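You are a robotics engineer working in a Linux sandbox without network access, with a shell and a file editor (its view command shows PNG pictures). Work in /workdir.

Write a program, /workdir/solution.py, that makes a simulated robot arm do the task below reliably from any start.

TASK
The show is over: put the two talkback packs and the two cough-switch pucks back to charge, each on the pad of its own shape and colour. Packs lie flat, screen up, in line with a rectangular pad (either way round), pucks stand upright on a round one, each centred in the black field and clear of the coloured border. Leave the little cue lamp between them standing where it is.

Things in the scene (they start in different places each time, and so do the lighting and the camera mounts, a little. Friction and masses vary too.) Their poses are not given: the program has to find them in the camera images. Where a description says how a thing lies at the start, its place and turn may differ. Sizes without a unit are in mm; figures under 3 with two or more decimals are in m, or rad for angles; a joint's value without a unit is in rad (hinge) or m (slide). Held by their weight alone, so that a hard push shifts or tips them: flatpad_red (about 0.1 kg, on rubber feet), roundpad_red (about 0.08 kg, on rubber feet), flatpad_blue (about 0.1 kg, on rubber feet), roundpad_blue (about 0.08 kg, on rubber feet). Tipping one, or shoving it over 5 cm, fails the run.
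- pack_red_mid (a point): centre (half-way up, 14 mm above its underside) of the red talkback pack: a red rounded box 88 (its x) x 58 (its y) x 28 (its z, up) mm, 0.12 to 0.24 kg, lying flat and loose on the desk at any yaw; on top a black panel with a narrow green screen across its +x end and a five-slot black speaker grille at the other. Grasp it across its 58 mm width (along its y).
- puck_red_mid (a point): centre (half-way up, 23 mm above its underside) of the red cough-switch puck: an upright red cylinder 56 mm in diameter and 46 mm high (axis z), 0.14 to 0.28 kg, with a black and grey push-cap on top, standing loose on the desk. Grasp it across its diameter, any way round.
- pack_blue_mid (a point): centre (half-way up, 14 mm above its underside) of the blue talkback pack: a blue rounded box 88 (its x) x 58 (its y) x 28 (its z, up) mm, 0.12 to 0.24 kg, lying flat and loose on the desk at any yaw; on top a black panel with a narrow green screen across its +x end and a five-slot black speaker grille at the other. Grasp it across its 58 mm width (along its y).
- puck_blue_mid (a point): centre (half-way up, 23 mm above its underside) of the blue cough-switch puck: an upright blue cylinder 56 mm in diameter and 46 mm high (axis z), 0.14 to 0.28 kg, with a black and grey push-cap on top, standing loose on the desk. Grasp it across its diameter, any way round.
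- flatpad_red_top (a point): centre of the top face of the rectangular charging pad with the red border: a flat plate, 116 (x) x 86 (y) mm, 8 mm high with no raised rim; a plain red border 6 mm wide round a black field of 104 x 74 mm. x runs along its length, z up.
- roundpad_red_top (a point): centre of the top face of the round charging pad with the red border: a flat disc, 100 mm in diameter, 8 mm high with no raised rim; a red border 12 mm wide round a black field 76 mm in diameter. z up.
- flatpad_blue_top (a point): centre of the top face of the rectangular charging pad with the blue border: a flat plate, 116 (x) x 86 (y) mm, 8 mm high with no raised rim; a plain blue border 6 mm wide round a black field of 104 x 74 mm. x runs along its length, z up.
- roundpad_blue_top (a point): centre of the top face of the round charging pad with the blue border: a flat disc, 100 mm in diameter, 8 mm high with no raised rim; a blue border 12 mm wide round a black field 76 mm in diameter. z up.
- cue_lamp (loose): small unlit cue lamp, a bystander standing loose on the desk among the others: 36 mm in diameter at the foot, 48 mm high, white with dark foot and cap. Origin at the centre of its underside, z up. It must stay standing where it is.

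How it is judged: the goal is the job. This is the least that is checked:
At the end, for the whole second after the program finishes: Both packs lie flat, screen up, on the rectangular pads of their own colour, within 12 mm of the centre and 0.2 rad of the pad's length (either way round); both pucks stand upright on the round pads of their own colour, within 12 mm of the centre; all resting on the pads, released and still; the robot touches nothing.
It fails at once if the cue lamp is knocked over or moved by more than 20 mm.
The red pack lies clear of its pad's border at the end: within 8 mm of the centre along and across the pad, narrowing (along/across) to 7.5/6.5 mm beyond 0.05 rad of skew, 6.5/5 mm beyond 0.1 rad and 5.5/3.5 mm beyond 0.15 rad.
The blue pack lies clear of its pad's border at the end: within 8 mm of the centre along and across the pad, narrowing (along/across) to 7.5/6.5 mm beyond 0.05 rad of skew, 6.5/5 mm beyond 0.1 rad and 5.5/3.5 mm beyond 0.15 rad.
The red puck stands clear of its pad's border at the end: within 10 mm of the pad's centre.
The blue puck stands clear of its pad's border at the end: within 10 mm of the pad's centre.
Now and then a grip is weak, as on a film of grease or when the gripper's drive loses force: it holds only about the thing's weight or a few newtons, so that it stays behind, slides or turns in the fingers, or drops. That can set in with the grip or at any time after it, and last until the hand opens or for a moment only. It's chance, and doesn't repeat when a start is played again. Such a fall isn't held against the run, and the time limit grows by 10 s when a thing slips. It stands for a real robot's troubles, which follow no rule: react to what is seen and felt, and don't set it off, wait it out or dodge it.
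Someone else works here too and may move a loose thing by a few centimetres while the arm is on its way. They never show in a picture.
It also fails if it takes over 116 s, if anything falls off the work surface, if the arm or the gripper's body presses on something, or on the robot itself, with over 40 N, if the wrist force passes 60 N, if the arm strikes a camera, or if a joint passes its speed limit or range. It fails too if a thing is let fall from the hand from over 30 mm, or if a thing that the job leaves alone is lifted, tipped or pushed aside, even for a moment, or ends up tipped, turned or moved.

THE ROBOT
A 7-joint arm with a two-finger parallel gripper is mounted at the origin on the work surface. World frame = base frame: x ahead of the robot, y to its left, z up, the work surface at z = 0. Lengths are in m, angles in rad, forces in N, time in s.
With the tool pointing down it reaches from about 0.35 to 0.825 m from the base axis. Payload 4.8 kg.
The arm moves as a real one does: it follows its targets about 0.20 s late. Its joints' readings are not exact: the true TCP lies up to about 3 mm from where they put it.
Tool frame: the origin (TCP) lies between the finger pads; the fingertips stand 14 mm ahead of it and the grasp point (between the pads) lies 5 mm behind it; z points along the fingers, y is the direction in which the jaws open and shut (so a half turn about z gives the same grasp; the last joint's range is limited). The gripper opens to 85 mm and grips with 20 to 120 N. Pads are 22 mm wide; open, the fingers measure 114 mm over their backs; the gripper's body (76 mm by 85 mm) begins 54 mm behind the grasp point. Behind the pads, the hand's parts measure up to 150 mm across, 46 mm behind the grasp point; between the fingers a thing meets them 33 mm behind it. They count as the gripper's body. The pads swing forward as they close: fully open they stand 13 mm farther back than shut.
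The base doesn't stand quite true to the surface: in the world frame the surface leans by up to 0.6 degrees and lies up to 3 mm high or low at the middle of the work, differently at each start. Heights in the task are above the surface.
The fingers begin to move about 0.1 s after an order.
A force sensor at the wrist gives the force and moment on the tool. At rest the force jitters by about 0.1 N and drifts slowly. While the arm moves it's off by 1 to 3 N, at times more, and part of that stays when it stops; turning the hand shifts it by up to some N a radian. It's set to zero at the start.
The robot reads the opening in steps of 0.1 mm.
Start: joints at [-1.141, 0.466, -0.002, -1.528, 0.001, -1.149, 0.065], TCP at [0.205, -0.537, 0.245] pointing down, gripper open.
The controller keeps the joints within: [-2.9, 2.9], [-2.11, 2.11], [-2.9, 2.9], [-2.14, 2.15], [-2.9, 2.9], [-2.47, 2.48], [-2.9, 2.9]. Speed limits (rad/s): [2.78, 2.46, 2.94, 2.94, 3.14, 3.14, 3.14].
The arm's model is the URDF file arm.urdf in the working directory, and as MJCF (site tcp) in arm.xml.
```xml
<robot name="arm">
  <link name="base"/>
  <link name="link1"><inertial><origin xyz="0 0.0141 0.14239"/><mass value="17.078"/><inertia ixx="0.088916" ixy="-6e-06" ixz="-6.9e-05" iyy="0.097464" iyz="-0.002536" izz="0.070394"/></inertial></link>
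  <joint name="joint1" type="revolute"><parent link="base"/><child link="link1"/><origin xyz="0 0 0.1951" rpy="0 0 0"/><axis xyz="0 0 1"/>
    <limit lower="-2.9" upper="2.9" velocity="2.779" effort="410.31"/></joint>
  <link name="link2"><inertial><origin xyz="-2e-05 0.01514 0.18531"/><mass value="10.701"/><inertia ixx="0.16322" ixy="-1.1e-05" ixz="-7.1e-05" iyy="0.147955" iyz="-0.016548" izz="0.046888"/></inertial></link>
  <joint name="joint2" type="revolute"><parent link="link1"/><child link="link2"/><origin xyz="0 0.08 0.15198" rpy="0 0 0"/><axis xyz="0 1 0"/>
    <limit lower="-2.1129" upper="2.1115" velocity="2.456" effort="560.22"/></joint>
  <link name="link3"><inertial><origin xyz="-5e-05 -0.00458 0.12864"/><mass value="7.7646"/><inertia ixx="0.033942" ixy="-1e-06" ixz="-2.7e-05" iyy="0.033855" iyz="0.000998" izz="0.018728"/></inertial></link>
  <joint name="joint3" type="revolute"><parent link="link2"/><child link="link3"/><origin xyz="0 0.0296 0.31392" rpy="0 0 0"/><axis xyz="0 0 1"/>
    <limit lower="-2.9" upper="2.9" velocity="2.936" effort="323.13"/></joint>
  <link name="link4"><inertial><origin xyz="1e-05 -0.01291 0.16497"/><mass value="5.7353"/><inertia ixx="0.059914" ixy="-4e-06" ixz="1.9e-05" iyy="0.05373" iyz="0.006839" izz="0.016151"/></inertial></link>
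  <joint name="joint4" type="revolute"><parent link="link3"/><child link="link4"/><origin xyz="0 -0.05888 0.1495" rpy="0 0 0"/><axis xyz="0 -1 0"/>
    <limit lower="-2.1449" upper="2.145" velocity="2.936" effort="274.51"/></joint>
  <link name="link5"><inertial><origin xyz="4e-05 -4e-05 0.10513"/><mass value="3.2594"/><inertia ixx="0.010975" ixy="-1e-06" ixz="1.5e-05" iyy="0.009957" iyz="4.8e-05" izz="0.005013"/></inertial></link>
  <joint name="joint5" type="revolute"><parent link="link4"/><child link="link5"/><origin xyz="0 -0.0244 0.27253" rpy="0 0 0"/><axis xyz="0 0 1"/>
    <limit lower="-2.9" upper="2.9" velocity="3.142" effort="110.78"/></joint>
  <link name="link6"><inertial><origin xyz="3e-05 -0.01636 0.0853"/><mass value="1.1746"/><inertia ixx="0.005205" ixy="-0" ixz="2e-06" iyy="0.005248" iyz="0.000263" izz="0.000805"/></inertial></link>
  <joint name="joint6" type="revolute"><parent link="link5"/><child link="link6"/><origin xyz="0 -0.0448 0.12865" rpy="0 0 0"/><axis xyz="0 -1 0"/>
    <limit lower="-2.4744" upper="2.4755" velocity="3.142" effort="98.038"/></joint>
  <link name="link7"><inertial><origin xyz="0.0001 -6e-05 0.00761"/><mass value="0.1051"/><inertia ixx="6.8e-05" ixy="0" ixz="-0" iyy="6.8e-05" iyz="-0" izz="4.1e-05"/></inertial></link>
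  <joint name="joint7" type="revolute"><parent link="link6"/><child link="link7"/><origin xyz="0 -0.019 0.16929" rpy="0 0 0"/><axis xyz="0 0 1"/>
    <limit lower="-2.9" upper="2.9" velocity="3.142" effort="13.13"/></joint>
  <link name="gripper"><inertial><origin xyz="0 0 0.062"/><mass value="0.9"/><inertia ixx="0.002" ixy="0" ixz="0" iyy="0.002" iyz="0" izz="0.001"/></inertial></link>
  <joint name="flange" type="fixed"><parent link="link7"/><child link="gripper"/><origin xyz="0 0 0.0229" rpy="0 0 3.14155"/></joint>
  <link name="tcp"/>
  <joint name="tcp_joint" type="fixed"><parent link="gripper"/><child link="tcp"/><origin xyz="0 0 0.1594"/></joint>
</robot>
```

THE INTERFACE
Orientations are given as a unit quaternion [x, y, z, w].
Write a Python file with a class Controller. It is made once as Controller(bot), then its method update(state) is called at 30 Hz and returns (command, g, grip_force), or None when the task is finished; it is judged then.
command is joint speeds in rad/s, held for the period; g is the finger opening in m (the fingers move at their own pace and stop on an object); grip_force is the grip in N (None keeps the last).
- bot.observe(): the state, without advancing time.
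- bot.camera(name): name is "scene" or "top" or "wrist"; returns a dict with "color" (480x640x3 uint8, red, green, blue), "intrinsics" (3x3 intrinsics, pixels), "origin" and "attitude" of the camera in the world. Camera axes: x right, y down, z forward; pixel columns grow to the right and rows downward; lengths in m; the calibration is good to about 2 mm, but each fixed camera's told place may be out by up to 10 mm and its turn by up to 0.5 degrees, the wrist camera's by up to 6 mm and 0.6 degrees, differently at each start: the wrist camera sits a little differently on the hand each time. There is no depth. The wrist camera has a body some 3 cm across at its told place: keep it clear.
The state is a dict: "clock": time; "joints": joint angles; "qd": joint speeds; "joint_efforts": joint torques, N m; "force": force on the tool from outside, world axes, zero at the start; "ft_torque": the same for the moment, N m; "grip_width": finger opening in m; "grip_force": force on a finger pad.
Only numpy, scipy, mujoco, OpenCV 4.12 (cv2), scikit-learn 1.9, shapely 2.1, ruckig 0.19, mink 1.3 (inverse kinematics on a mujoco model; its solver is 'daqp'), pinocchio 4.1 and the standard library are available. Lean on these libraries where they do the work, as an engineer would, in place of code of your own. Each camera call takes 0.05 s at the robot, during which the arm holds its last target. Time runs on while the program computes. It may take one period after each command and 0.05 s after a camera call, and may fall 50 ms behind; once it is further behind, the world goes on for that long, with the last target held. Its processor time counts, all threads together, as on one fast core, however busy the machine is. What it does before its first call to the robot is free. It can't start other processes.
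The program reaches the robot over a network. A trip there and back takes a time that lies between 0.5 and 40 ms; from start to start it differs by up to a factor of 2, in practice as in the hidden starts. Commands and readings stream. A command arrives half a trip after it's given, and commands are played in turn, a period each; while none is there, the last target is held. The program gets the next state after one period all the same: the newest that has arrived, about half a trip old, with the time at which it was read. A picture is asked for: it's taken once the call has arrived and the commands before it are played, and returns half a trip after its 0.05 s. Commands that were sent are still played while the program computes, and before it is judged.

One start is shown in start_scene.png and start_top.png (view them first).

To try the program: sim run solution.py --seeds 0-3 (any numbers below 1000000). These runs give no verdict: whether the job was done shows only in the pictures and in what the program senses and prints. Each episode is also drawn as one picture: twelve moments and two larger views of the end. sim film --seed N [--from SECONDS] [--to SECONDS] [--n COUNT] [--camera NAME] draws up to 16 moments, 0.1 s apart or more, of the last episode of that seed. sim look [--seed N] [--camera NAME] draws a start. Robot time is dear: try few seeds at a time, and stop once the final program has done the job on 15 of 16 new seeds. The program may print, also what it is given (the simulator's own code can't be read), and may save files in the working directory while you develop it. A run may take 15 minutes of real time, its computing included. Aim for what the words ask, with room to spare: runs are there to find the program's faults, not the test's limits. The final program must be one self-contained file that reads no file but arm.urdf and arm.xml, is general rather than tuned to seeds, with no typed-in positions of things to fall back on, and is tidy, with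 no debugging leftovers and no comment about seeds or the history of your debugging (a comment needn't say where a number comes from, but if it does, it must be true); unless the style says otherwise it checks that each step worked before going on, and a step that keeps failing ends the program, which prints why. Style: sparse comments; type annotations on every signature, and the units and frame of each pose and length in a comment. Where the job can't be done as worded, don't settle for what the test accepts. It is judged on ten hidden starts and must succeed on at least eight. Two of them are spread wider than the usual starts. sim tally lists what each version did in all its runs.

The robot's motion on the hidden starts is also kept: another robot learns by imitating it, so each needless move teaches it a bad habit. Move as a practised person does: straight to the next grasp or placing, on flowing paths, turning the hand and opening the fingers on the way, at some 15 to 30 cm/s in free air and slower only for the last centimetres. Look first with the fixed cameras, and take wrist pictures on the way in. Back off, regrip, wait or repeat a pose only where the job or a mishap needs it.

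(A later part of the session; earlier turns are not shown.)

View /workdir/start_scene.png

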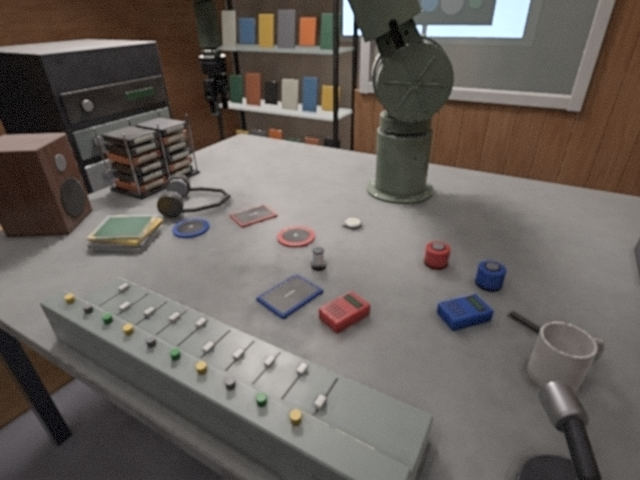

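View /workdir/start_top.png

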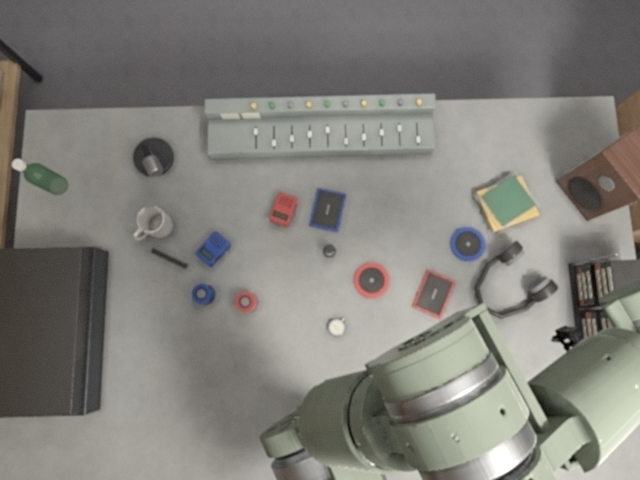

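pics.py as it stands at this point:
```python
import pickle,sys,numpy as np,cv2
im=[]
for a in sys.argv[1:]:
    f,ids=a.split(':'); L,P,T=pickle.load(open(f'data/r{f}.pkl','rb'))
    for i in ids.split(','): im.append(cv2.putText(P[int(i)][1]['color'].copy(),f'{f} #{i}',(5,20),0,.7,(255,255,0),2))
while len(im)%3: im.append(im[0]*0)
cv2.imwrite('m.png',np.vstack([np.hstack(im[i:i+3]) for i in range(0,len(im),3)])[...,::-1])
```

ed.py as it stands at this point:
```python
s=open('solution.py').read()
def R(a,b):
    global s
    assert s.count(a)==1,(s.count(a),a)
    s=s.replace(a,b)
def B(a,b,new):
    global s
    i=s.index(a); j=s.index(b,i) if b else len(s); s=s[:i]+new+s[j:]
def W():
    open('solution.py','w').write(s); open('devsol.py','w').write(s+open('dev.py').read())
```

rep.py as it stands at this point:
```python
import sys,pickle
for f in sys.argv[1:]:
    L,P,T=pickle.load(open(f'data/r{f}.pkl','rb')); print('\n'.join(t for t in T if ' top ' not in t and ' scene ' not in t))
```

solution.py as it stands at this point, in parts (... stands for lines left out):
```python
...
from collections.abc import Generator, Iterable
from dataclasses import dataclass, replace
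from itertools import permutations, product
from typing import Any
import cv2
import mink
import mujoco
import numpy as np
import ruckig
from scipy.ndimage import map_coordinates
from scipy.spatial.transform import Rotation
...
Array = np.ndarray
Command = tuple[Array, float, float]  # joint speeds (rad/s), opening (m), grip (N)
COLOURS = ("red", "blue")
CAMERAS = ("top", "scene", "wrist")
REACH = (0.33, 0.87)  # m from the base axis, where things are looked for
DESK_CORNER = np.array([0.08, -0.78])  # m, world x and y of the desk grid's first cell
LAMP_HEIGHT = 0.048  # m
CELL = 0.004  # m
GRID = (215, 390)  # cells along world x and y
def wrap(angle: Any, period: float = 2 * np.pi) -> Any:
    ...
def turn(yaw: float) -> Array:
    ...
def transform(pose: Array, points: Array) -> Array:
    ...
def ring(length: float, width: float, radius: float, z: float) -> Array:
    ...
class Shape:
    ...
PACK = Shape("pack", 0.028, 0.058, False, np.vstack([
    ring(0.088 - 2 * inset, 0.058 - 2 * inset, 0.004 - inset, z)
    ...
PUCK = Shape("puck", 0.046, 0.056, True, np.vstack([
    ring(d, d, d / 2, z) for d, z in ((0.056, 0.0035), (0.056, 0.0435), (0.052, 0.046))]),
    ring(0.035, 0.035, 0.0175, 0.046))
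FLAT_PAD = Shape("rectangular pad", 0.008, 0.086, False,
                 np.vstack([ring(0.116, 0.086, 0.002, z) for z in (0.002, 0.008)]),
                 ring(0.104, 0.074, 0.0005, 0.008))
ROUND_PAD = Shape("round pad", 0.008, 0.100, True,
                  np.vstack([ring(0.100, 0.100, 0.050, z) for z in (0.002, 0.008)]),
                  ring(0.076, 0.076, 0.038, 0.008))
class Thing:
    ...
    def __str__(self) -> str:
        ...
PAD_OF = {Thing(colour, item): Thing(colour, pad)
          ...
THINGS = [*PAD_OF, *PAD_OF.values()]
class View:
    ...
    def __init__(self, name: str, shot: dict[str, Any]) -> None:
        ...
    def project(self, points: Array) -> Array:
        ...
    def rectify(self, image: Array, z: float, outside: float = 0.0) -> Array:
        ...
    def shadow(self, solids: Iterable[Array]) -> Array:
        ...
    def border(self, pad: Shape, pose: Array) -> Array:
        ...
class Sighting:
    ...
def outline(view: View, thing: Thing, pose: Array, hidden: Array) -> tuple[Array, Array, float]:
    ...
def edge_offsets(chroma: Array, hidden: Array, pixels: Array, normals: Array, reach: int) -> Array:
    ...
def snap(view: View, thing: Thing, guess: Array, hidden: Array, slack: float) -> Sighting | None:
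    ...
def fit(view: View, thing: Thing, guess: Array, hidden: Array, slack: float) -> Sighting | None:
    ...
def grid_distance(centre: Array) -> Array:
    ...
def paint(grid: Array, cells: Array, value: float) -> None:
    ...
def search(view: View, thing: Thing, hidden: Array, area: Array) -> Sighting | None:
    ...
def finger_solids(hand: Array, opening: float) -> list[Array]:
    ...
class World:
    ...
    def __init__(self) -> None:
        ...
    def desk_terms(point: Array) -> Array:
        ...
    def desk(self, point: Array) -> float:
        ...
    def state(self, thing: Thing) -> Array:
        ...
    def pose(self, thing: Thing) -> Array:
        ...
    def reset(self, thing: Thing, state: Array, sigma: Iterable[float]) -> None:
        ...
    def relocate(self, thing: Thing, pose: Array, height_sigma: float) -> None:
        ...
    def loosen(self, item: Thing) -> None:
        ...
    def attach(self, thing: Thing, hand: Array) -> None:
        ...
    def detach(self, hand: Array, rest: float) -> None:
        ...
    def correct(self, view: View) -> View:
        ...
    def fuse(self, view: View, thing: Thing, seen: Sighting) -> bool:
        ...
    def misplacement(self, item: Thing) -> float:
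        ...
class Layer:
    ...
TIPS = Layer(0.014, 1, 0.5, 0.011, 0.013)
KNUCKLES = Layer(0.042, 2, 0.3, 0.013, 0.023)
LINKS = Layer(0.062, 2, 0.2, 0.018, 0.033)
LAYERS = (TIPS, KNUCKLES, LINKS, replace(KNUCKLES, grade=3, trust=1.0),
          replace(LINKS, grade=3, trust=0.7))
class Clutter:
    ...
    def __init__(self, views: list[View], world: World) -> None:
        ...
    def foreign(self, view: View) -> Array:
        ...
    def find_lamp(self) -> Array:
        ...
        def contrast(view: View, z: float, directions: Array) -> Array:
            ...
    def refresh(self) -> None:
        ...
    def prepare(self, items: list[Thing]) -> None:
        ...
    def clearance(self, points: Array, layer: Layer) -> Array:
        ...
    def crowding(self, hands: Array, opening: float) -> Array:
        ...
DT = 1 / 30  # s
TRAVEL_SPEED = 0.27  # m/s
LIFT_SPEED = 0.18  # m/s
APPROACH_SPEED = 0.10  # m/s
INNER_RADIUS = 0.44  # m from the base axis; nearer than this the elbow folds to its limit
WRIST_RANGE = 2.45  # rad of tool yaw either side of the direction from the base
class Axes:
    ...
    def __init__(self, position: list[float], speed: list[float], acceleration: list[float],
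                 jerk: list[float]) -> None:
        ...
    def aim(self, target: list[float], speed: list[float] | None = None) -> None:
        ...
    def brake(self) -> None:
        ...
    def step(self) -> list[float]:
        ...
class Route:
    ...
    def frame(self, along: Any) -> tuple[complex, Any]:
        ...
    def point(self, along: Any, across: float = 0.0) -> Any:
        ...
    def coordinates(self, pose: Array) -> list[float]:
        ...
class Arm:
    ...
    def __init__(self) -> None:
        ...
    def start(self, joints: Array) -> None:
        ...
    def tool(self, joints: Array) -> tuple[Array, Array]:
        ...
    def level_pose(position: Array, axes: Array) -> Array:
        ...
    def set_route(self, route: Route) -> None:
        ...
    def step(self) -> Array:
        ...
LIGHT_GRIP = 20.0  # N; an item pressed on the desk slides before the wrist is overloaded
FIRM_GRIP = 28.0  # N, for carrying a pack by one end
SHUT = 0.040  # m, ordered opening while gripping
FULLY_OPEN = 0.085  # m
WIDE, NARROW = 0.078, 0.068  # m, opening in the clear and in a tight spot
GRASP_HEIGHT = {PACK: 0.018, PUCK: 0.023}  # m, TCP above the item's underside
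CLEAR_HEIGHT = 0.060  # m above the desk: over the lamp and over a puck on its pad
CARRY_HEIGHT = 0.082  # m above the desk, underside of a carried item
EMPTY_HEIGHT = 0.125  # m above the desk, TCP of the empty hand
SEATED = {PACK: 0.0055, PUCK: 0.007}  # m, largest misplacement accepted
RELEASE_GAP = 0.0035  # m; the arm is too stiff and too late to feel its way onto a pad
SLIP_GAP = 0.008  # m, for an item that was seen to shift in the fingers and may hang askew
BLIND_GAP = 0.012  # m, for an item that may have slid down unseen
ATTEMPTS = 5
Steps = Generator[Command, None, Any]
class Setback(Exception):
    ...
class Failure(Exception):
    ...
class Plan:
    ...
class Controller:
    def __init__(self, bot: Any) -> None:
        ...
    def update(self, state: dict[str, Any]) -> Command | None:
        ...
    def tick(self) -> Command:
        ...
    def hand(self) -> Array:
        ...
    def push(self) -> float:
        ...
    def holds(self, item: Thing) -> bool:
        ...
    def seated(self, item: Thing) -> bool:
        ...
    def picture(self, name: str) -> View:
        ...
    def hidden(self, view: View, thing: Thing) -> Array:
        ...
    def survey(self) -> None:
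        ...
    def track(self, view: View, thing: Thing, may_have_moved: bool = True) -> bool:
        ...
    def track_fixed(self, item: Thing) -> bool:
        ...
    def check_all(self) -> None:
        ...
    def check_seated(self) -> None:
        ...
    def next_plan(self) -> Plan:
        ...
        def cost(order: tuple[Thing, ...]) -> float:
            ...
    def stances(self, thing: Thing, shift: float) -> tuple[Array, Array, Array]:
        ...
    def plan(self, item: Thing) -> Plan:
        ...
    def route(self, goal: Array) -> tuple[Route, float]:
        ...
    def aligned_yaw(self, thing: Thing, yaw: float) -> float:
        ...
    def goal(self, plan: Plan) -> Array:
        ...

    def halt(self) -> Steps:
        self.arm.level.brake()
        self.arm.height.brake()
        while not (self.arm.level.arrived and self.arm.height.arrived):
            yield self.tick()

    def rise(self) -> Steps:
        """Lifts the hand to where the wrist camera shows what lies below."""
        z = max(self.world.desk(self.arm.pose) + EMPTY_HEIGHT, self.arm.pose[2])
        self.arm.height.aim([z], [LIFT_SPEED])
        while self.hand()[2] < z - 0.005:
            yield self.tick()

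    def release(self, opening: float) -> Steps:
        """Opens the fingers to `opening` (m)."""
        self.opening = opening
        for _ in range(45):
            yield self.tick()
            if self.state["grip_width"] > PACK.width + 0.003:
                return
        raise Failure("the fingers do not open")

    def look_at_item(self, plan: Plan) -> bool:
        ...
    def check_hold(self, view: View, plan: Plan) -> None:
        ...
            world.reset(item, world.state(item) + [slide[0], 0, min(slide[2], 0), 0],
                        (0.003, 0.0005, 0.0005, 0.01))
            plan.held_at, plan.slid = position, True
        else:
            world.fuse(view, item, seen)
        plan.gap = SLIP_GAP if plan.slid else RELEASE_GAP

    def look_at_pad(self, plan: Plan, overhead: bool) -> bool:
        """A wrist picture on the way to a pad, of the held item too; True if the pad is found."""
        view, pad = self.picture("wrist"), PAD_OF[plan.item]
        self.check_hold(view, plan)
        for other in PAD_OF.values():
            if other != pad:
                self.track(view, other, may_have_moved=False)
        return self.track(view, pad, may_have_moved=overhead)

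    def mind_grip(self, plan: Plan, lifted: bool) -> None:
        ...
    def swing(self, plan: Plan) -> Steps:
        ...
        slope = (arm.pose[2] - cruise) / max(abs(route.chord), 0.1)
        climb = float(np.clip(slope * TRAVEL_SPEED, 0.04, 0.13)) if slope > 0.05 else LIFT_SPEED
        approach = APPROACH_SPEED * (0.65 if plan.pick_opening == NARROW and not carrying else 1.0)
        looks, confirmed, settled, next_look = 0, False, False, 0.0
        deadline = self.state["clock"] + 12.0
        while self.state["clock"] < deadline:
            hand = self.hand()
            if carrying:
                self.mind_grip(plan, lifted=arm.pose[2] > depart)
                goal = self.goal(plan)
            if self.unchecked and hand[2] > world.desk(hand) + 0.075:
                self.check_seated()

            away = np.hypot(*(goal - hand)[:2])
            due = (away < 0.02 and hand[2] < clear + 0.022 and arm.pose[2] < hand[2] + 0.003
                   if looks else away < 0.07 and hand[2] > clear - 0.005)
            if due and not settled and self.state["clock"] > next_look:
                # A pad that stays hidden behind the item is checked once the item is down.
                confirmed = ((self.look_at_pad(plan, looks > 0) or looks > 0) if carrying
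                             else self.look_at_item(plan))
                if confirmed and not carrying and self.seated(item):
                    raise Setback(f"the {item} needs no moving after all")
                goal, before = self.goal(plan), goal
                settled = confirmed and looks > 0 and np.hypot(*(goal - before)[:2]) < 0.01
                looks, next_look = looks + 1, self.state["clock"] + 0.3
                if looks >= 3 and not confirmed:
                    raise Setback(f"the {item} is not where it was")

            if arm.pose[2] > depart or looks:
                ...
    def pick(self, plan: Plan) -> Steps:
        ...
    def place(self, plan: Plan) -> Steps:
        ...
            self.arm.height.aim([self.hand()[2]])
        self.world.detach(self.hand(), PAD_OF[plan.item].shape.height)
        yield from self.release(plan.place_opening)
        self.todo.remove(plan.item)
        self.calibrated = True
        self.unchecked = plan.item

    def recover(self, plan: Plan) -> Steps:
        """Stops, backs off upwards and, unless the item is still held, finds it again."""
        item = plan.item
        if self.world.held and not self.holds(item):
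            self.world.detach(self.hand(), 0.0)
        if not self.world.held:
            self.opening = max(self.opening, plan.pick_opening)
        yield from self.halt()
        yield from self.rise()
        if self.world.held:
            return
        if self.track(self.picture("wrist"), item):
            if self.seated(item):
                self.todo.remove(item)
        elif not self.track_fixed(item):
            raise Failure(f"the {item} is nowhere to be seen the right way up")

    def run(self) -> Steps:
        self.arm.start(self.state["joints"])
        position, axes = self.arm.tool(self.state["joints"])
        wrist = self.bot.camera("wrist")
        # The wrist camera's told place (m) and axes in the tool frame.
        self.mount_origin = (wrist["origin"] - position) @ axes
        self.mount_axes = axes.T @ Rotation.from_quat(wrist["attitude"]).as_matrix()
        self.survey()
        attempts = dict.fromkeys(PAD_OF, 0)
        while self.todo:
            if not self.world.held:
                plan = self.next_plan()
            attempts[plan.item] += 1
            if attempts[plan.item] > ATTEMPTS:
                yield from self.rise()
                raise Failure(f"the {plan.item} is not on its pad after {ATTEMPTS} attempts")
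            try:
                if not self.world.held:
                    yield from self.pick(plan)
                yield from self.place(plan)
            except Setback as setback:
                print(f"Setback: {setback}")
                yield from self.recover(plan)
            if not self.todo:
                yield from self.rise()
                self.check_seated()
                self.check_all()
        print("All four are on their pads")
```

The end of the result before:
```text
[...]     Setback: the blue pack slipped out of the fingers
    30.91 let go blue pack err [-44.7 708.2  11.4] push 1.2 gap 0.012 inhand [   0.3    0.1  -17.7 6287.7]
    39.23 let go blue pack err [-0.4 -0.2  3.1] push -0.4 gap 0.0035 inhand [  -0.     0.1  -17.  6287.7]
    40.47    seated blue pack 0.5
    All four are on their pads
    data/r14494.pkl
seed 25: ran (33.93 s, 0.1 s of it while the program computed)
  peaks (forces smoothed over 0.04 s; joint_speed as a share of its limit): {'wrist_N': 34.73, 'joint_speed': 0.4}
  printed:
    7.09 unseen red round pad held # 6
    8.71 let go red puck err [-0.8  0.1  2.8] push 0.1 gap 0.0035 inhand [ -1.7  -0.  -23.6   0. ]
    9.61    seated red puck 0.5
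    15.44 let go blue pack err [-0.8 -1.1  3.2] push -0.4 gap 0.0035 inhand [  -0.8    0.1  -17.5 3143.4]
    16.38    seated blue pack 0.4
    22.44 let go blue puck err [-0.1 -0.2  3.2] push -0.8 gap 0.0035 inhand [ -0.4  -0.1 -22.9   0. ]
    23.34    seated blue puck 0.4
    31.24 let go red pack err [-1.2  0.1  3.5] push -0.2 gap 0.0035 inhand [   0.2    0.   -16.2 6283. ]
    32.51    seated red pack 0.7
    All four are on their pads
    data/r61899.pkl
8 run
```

```bash
cd /workdir; python pics.py 14494:12,20,24 70351:14,-2,-1; python rep.py 70351 | sed -n 1,32p; python - <<'E'
import pickle,numpy as np,cv2
im=np.full((900,1920,3),255,np.uint8)
for k,f in enumerate(('31284','14494')):
    L,P,T=pickle.load(open(f'data/r{f}.pkl','rb')); t=L[:,0]; o=440+k*450
    v=np.linalg.norm(L[2:,5:8]-L[:-2,5:8],axis=1)/(t[2:]-t[:-2])
    for y in (0,.1,.2,.3): cv2.line(im,(0,int(o-y*1200)),(1400,int(o-y*1200)),(200,200,200))
    for x,y,c in ((t[1:-1],v,(0,0,255)),(t,L[:,7],(255,0,0)),(t,L[:,13],(0,150,0))): cv2.polylines(im,[np.c_[x*1400/t[-1],o-y*1200].astype(np.int32)],False,c,1,16)
    cv2.polylines(im,[np.c_[1650-L[:,6]*480,o-L[:,5]*480].astype(np.int32)],False,0,1,16)
    s=np.r_[0,np.cumsum(np.hypot(*np.diff(L[:,5:7],axis=0).T))]; print(np.abs(L[:,17]).max(),np.abs(L[:,18]).max())
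cv2.imwrite('m2.png',im)
E
```

View /workdir/m.png

View /workdir/m2.png

```text
plan red puck -1.15 -1.12 0.0 0.085 0.078
  1.75 #3 wrist red puck v0.50 s0.96 [3.2 7.7 3.8 0. ] 
  2.41 #4 wrist red puck v1.00 s0.97 [-1.8 -1.1  1.6  0. ] 
  3.59 #5 wrist red puck* v0.49 s0.94 [-1.6 -1.9  2.4  0. ] 
  5.05 #6 wrist red puck* v0.36 s0.98 [ 0.1 -0.2  0.5  0. ] 
5.05 unseen red round pad held # 6
  5.37 #7 wrist red puck* v0.40 s0.97 [-0.  -0.   0.3  0. ] 
  5.37 #7 wrist red round pad v0.40 s1.00 [2.2 2.  1.8 0. ] 
6.39 let go red puck err [-1.8 -0.   2.4] push -1.0 gap 0.0035 inhand [  0.6  -0.1 -22.5  -0. ]
6.56    released z [ 0.1 -0.3 -0.3] peak 1.8
plan blue puck -0.88 -0.87 0.0 0.078 0.078
  7.29 #8 wrist red round pad v0.62 s1.00 [ 0.2 -0.8  0.6  0. ] 
  7.29 #8 wrist red puck v0.69 s0.98 [-0.1  0.4 -0.7  0. ] 
7.29    seated red puck 2.1
  7.94 #9 wrist red round pad v0.62 s1.00 [-1.9 -0.6  0.5  0. ] 
  7.94 #9 wrist blue round pad v0.62 s0.93 [ 3.3  1.  -2.2  0. ] 
  7.94 #9 wrist blue puck v0.72 s0.97 [-0.3  3.4 -4.1  0. ] 
  8.59 #10 wrist red round pad v0.16 s1.00 [-2.9 -1.4 -1.   0. ] 
  8.59 #10 wrist blue round pad v0.72 s1.00 [-0.7 -0.7  0.2  0. ] 
  8.59 #10 wrist blue puck v1.00 s0.99 [-2.  -0.3 -2.4  0. ] 
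  9.75 #11 wrist blue puck* v0.49 s0.99 [-0.2 -0.2  0.5  0. ] 
  10.97 #12 wrist blue puck* v0.48 s1.00 [-0.1 -0.2  0.5  0. ] 
  10.97 #12 wrist blue round pad v1.00 s1.00 [-0.9  0.2 -0.   0. ] 
  11.32 #13 wrist blue puck* v0.47 s1.00 [-0.1 -0.1 -0.   0. ] 
  11.32 #13 wrist blue round pad v0.61 s1.00 [-0.9  0.5  0.2  0. ] 
12.07 let go blue puck err [ 2.1 -2.   3.2] push -0.5 gap 0.0035 inhand [  0.1  -0.1 -22.6   0. ]
12.24    released z [2.3 2.3 2.3] peak 2.3
plan blue pack -1.39 0.35 0.0 0.078 0.078
  12.97 #14 wrist blue round pad v0.63 s0.99 [-0.9  0.4  0.1  0. ] 
  12.97 #14 wrist blue puck v0.77 s0.98 [ 2.6 -0.1 -0.4  0. ] 
12.97    seated blue puck 5.3
  13.93 #15 wrist blue rectangular pad v0.38 s0.91 [-0.6 -0.7 -0.8 -4.3] 
0.0032668650279546827 1.8098022320168647
0.061531628782184745 2.104899996490384
```

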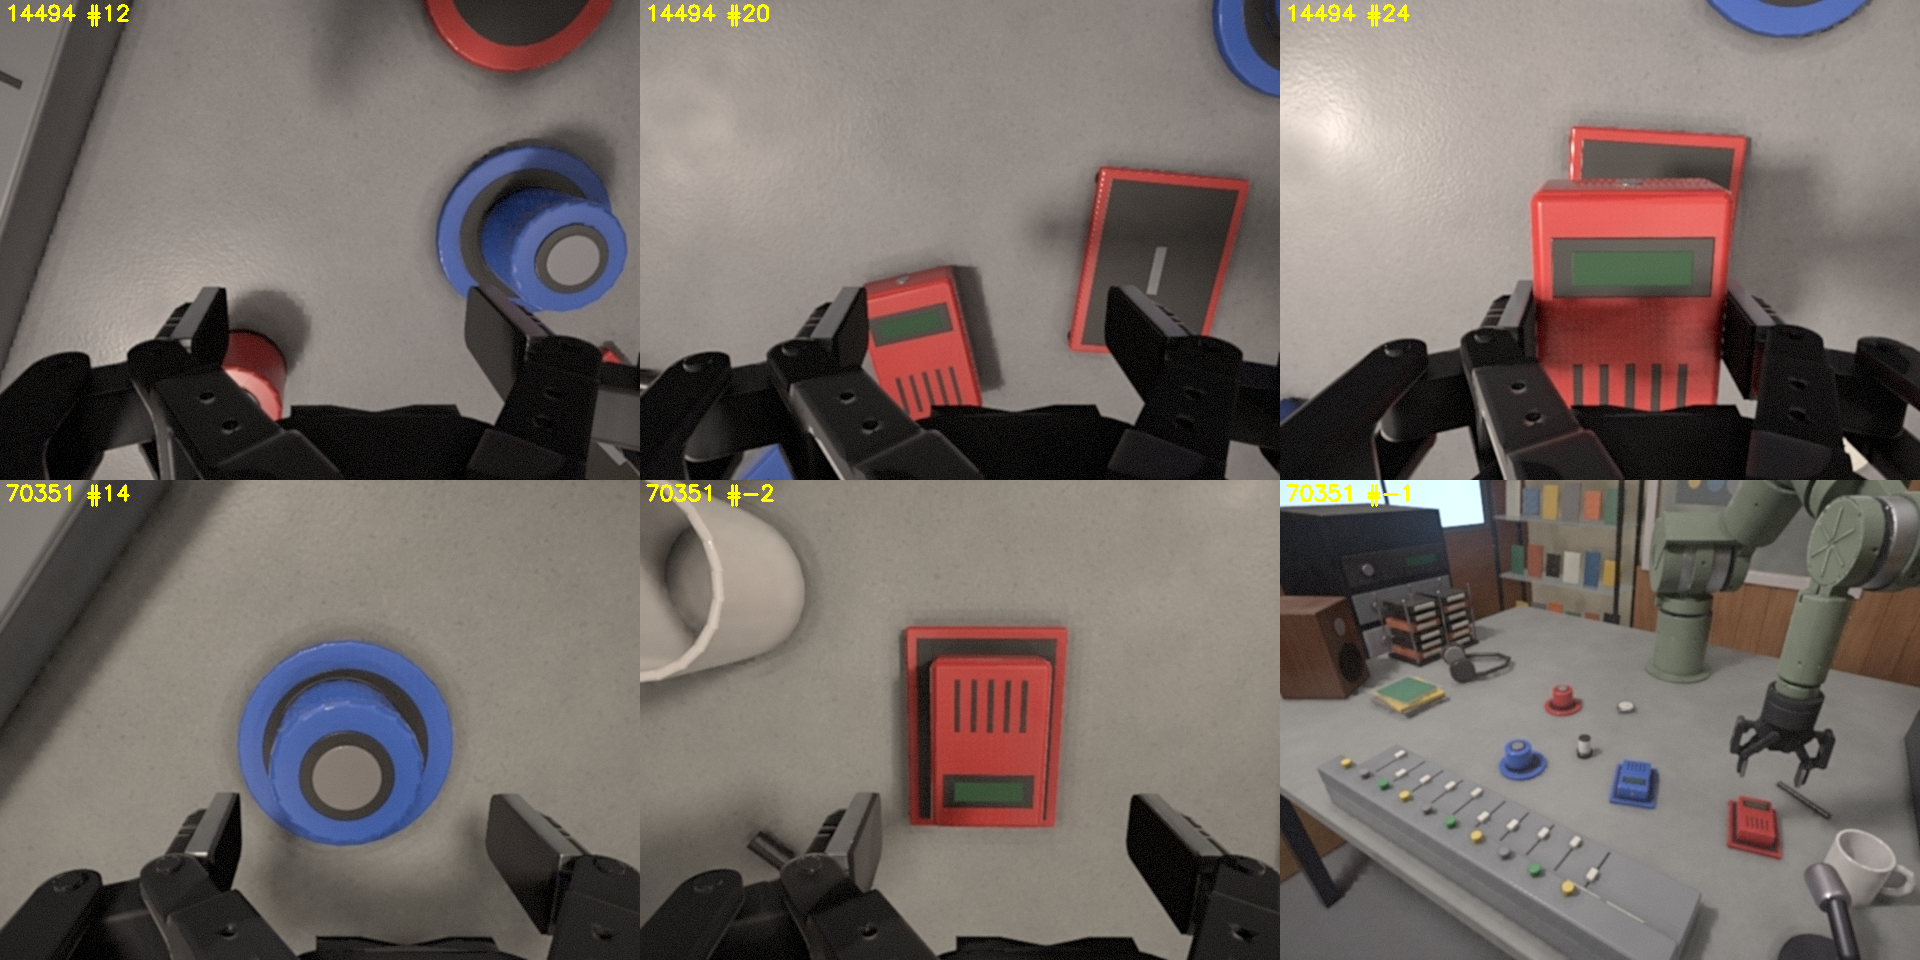

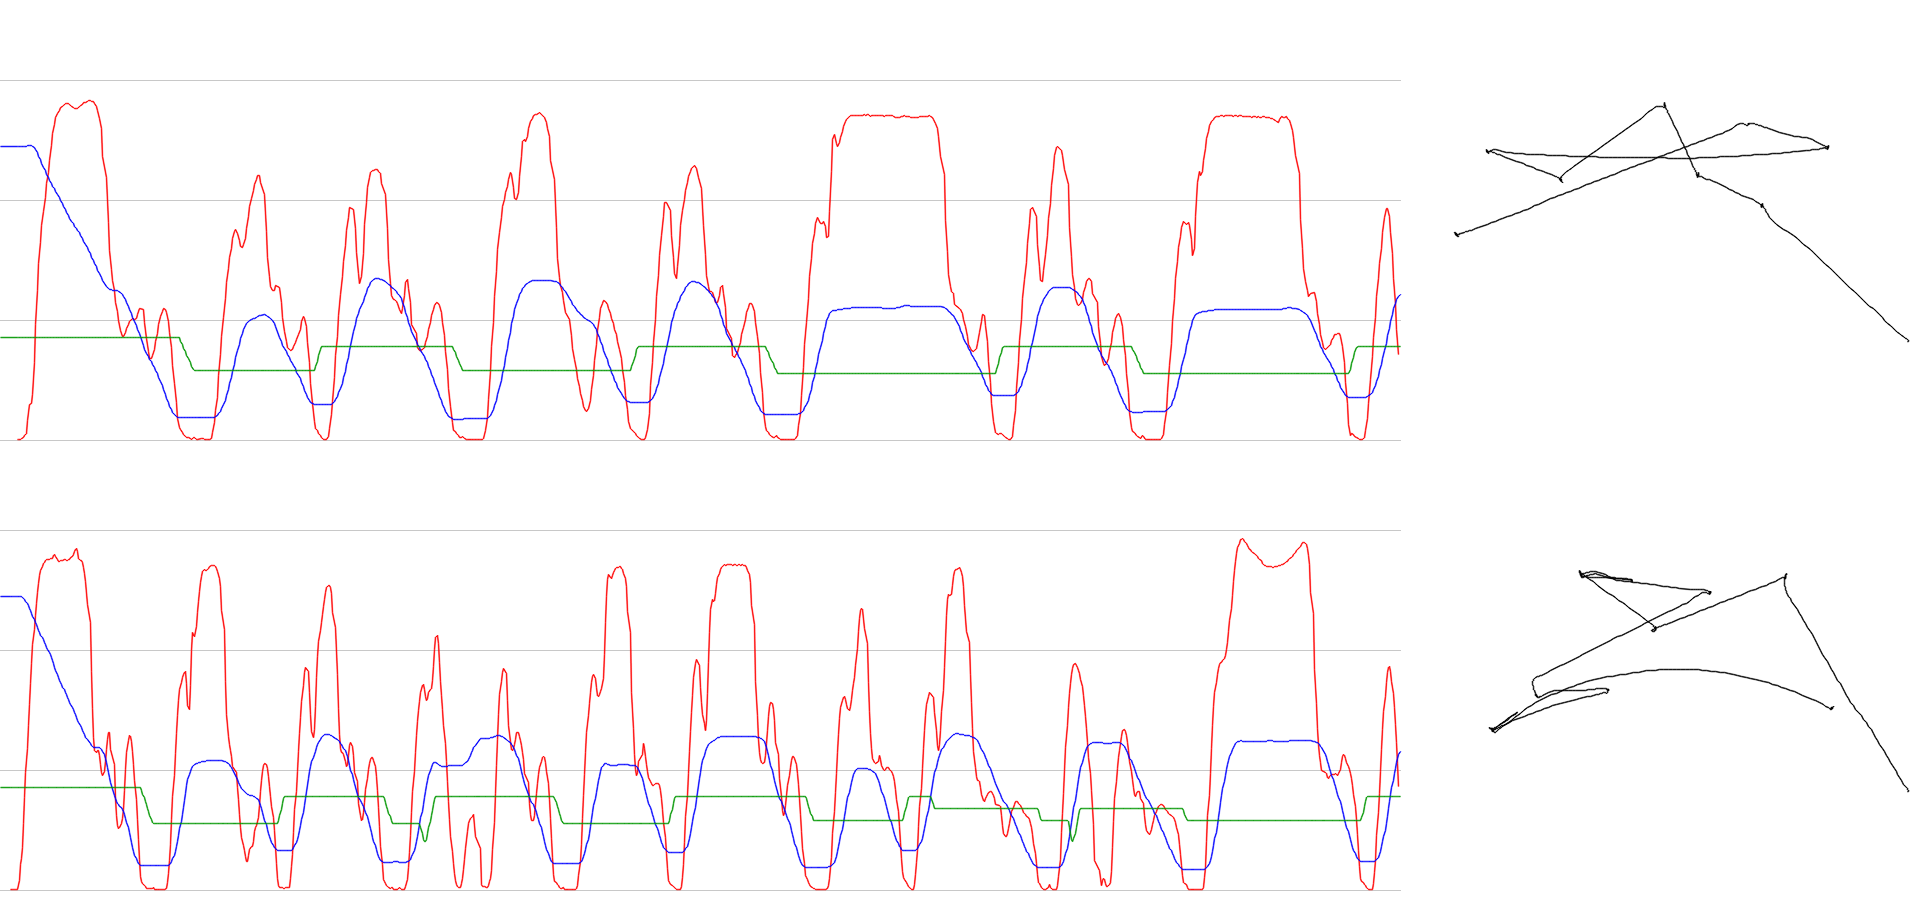

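```bash
cd /workdir; python - <<'E'
from ed import *
B("    def halt(","    def release(",'''    def rise(self) -> Steps:
        """Stops sideways motion and lifts the hand to where the wrist camera shows what is below."""
        z = max(self.world.desk(self.arm.pose) + EMPTY_HEIGHT, self.arm.pose[2])
        self.arm.level.brake()
        self.arm.height.aim([z], [LIFT_SPEED])
        for _ in range(90):
            yield self.tick()
            if self.arm.level.arrived and self.arm.height.arrived and self.hand()[2] > z - 0.01:
                return
        raise Failure("the hand does not rise")

''')
B("    def recover(","    def run(",'''    def recover(self, plan: Plan) -> Steps:
        """Backs off upwards and, unless the item is still held, finds it again."""
        item = plan.item
        dropped = self.world.held is not None and not self.holds(item)
        if dropped:
            self.world.detach(self.hand(), 0.0)
        if not self.world.held:
            self.opening = max(self.opening, plan.pick_opening)
        yield from self.rise()
        if self.world.held:
            return
        if self.track(self.picture("wrist"), item):
            if self.seated(item):
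                self.todo.remove(item)
        elif not self.track_fixed(item) and not dropped:
            raise Failure(f"the {item} is nowhere to be seen the right way up")

''')
R('''            if not self.world.held:
                plan = self.next_plan()
''','''            if not self.world.held:
                plan = self.plan(plan.item) if plan and plan.item in self.todo else self.next_plan()
''')
R("        attempts = dict.fromkeys(PAD_OF, 0)\n","        attempts, plan = dict.fromkeys(PAD_OF, 0), None\n")
B("                # A pad that stays hidden","                goal, before =",'''                if carrying:
                    self.look_at_pad(plan, overhead=looks > 0)
                    confirmed = True  # a pad hidden behind the item is checked once that is down
                else:
                    confirmed = self.look_at_item(plan)
                    if confirmed and self.seated(item):
                        raise Setback(f"the {item} needs no moving after all")
''')
R("overhead: bool) -> bool:","overhead: bool) -> None:"); R("of the held item too; True if the pad is found.","of the held item too.")
R("        return self.track(view, pad, may_have_moved=overhead)","        self.track(view, pad, may_have_moved=overhead)")
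W()
open('dropsol.py','w').write(open('devsol.py').read()+'''
_D=Controller
class Controller(_D):
    done=()
    def tick(s):
        c=super().tick(); h=s.world.held
        if h and h not in s.done and s.arm.level.now.current_position[0]>.6*abs(s.arm.route.chord)>.01 and s.arm.pose[2]>.08: s.done+=(h,); s.n=5
        if getattr(s,'n',0): s.n-=1; return c[0],.066,c[2]
        return c
''')
from solution import *
import pickle
q=pickle.load(open('data/s0.pkl','rb'))['st']['joints']
for g in ([.36,0,.018,0],[.25,.27,.018,2],[.38,-.1,.018,-1.5],[.6,.55,.018,0]):
    a=Arm(); a.start(q); st=complex(*a.pose[:2]); r=Route(st,complex(*g[:2])-st,-.08); a.set_route(r); a.level.aim(r.coordinates(np.array(g,float))); a.height.aim([.125]); e=v=0
    for i in range(400):
        if i==200: a.height.aim([g[2]],[.1])
        if i==270: a.height.aim([.125],[.18]); qq=a.commanded.q
        v=max(v,abs(a.step()).max()); p,M=a.tool(a.commanded.q); e=max(e,np.linalg.norm(p-a.pose[:3]))
        if i==269: ee=(np.linalg.norm(p-a.pose[:3]),np.hypot(*M[:2,2]))
    print(g,round(v,2),round(e,4),np.round(ee,4),qq.round(2))
E
sim run dropsol.py --seeds 26-27 | grep -v 'released'
```

```text
[0.36, 0, 0.018, 0] 1.37 0.0001 [0.0001 0.    ] [ 0.43  0.69 -0.44 -2.1   0.64 -0.48 -0.5 ]
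[0.25, 0.27, 0.018, 2] 1.56 0.0002 [0.0001 0.    ] [ 1.22  0.68 -0.39 -2.1   0.56 -0.46 -1.61]
[0.38, -0.1, 0.018, -1.5] 0.9 0.0 [0. 0.] [ 0.02  0.63 -0.24 -2.1   0.33 -0.44  1.03]
[0.6, 0.55, 0.018, 0] 0.95 0.0 [0. 0.] [ 0.79  1.22 -0.   -0.69  0.   -1.23  0.79]
seed 26: ran (37.86 s, 0.07 s of it while the program computed)
  peaks (forces smoothed over 0.04 s; joint_speed as a share of its limit): {'wrist_N': 19.1, 'joint_speed': 0.36}
  printed:
    Setback: the blue pack slipped out of the fingers
    6.88 let go blue pack err [ -73.1 -135.1   66.6] push 0.5 gap 0.012 inhand [ -0.6  -0.1 -17.6  -3.1]
    7.64 MOVED blue pack [   2.7   33.5   14.9 -100.6] # 7
    11.59 MOVED red round pad [ 1.8  2.5 -2.2  0. ] # 11
    11.59 MOVED blue rectangular pad [ 1.5  3.8 -0.1  6.5] # 11
    12.73 let go blue pack err [1.9 1.1 3.6] push -0.1 gap 0.0035 inhand [  1.   -0.3 -16.4   5.3]
    13.63    seated blue pack 1.8
    14.46 MOVED blue rectangular pad [ -1.3  -8.5  -0.6 -13.4] # 14
    15.24 MOVED red rectangular pad [-3.2 -8.7 -0.1 -0.8] # 15
    Setback: the red pack slipped out of the fingers
    17.94 let go red pack err [-2.8 51.4 76.9] push 1.9 gap 0.0035 inhand [  -2.5   -0.2  -16.6 6283.9]
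    18.74 unseen red pack  # 18
    18.74 MOVED red rectangular pad [ 3.1  6.6  0.5 -9.4] # 21
    18.74 MOVED red pack [    1.7    27.9     1.2 -6078.5] # 21
    20.16 unseen red pack  # 22
    20.48 unseen red pack  # 23
    Setback: the red pack is not where it was
    25.69 let go red pack err [2.3 0.5 2.6] push 1.3 gap 0.0035 inhand [ -0.1   1.  -16.6 -31.9]
    26.59    seated red pack 2.8
    28.41 unseen red puck  # 31
    Setback: the red puck slipped out of the fingers
    32.67 let go red puck err [-137.2  173.9   67.4] push 2.1 gap 0.012 inhand [ -1.1  -0.3 -22.5  -0. ]
    33.44 unseen red puck  # 34
    34.50 unseen red puck  # 37
    35.09 unseen red puck  # 38
    35.41 unseen red puck  # 39
    Setback: the red puck is not where it was
    36.40 unseen red puck  # 40
    Giving up: the red puck is nowhere to be seen the right way up
    data/r46518.pkl
seed 27: ran (33.93 s, 0.07 s of it while the program computed)
  peaks (forces smoothed over 0.04 s; joint_speed as a share of its limit): {'wrist_N': 53.71, 'joint_speed': 0.33}; upsets: ['pack_red was moved 32 mm at 5.6 s']
  printed:
    Setback: the blue pack slipped out of the fingers
    5.92 let go blue pack err [  84.8 -128.2   65.7] push 2.4 gap 0.012 inhand [  -0.2   -0.1  -17.5 6284.7]
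    7.68 MOVED blue pack [  -41.5    25.5    -3.8 -3140.4] # 7
    12.82 let go blue pack err [-0.9  0.2  2.5] push -0.4 gap 0.0035 inhand [  11.2   -0.   -16.7 6288.8]
    13.76    seated blue pack 0.7
    14.68 MOVED red pack [-28.3  15.2  -2.9   6.6] # 13
    Setback: the red pack slipped out of the fingers
    18.03 let go red pack err [24.9 86.1 69.7] push 1.1 gap 0.012 inhand [ -0.3  -0.  -16.6   2. ]
    data/r35804.pkl
    23.34 let go red pack err [-0.7  0.2  3.9] push -0.5 gap 0.0035 inhand [ -0.1   0.6 -17.9 -18.3]
    24.24    seated red pack 1.8
    Setback: the blue puck slipped out of the fingers
    28.68 let go blue puck err [  78.2 -208.2   67.3] push 2.0 gap 0.012 inhand [ -0.   -0.3 -22.3  -0. ]
    29.45 unseen blue puck  # 26
    30.55 unseen blue puck  # 29
    31.14 unseen blue puck  # 30
    31.47 unseen blue puck  # 31
    Setback: the blue puck is not where it was
    32.46 unseen blue puck  # 32
    Giving up: the blue puck is nowhere to be seen the right way up
    data/r35804.pkl
seed 26 drawn, picture: /workdir/pics/film_61_26.png
seed 27 drawn, picture: /workdir/pics/film_61_27.png
2 run
```

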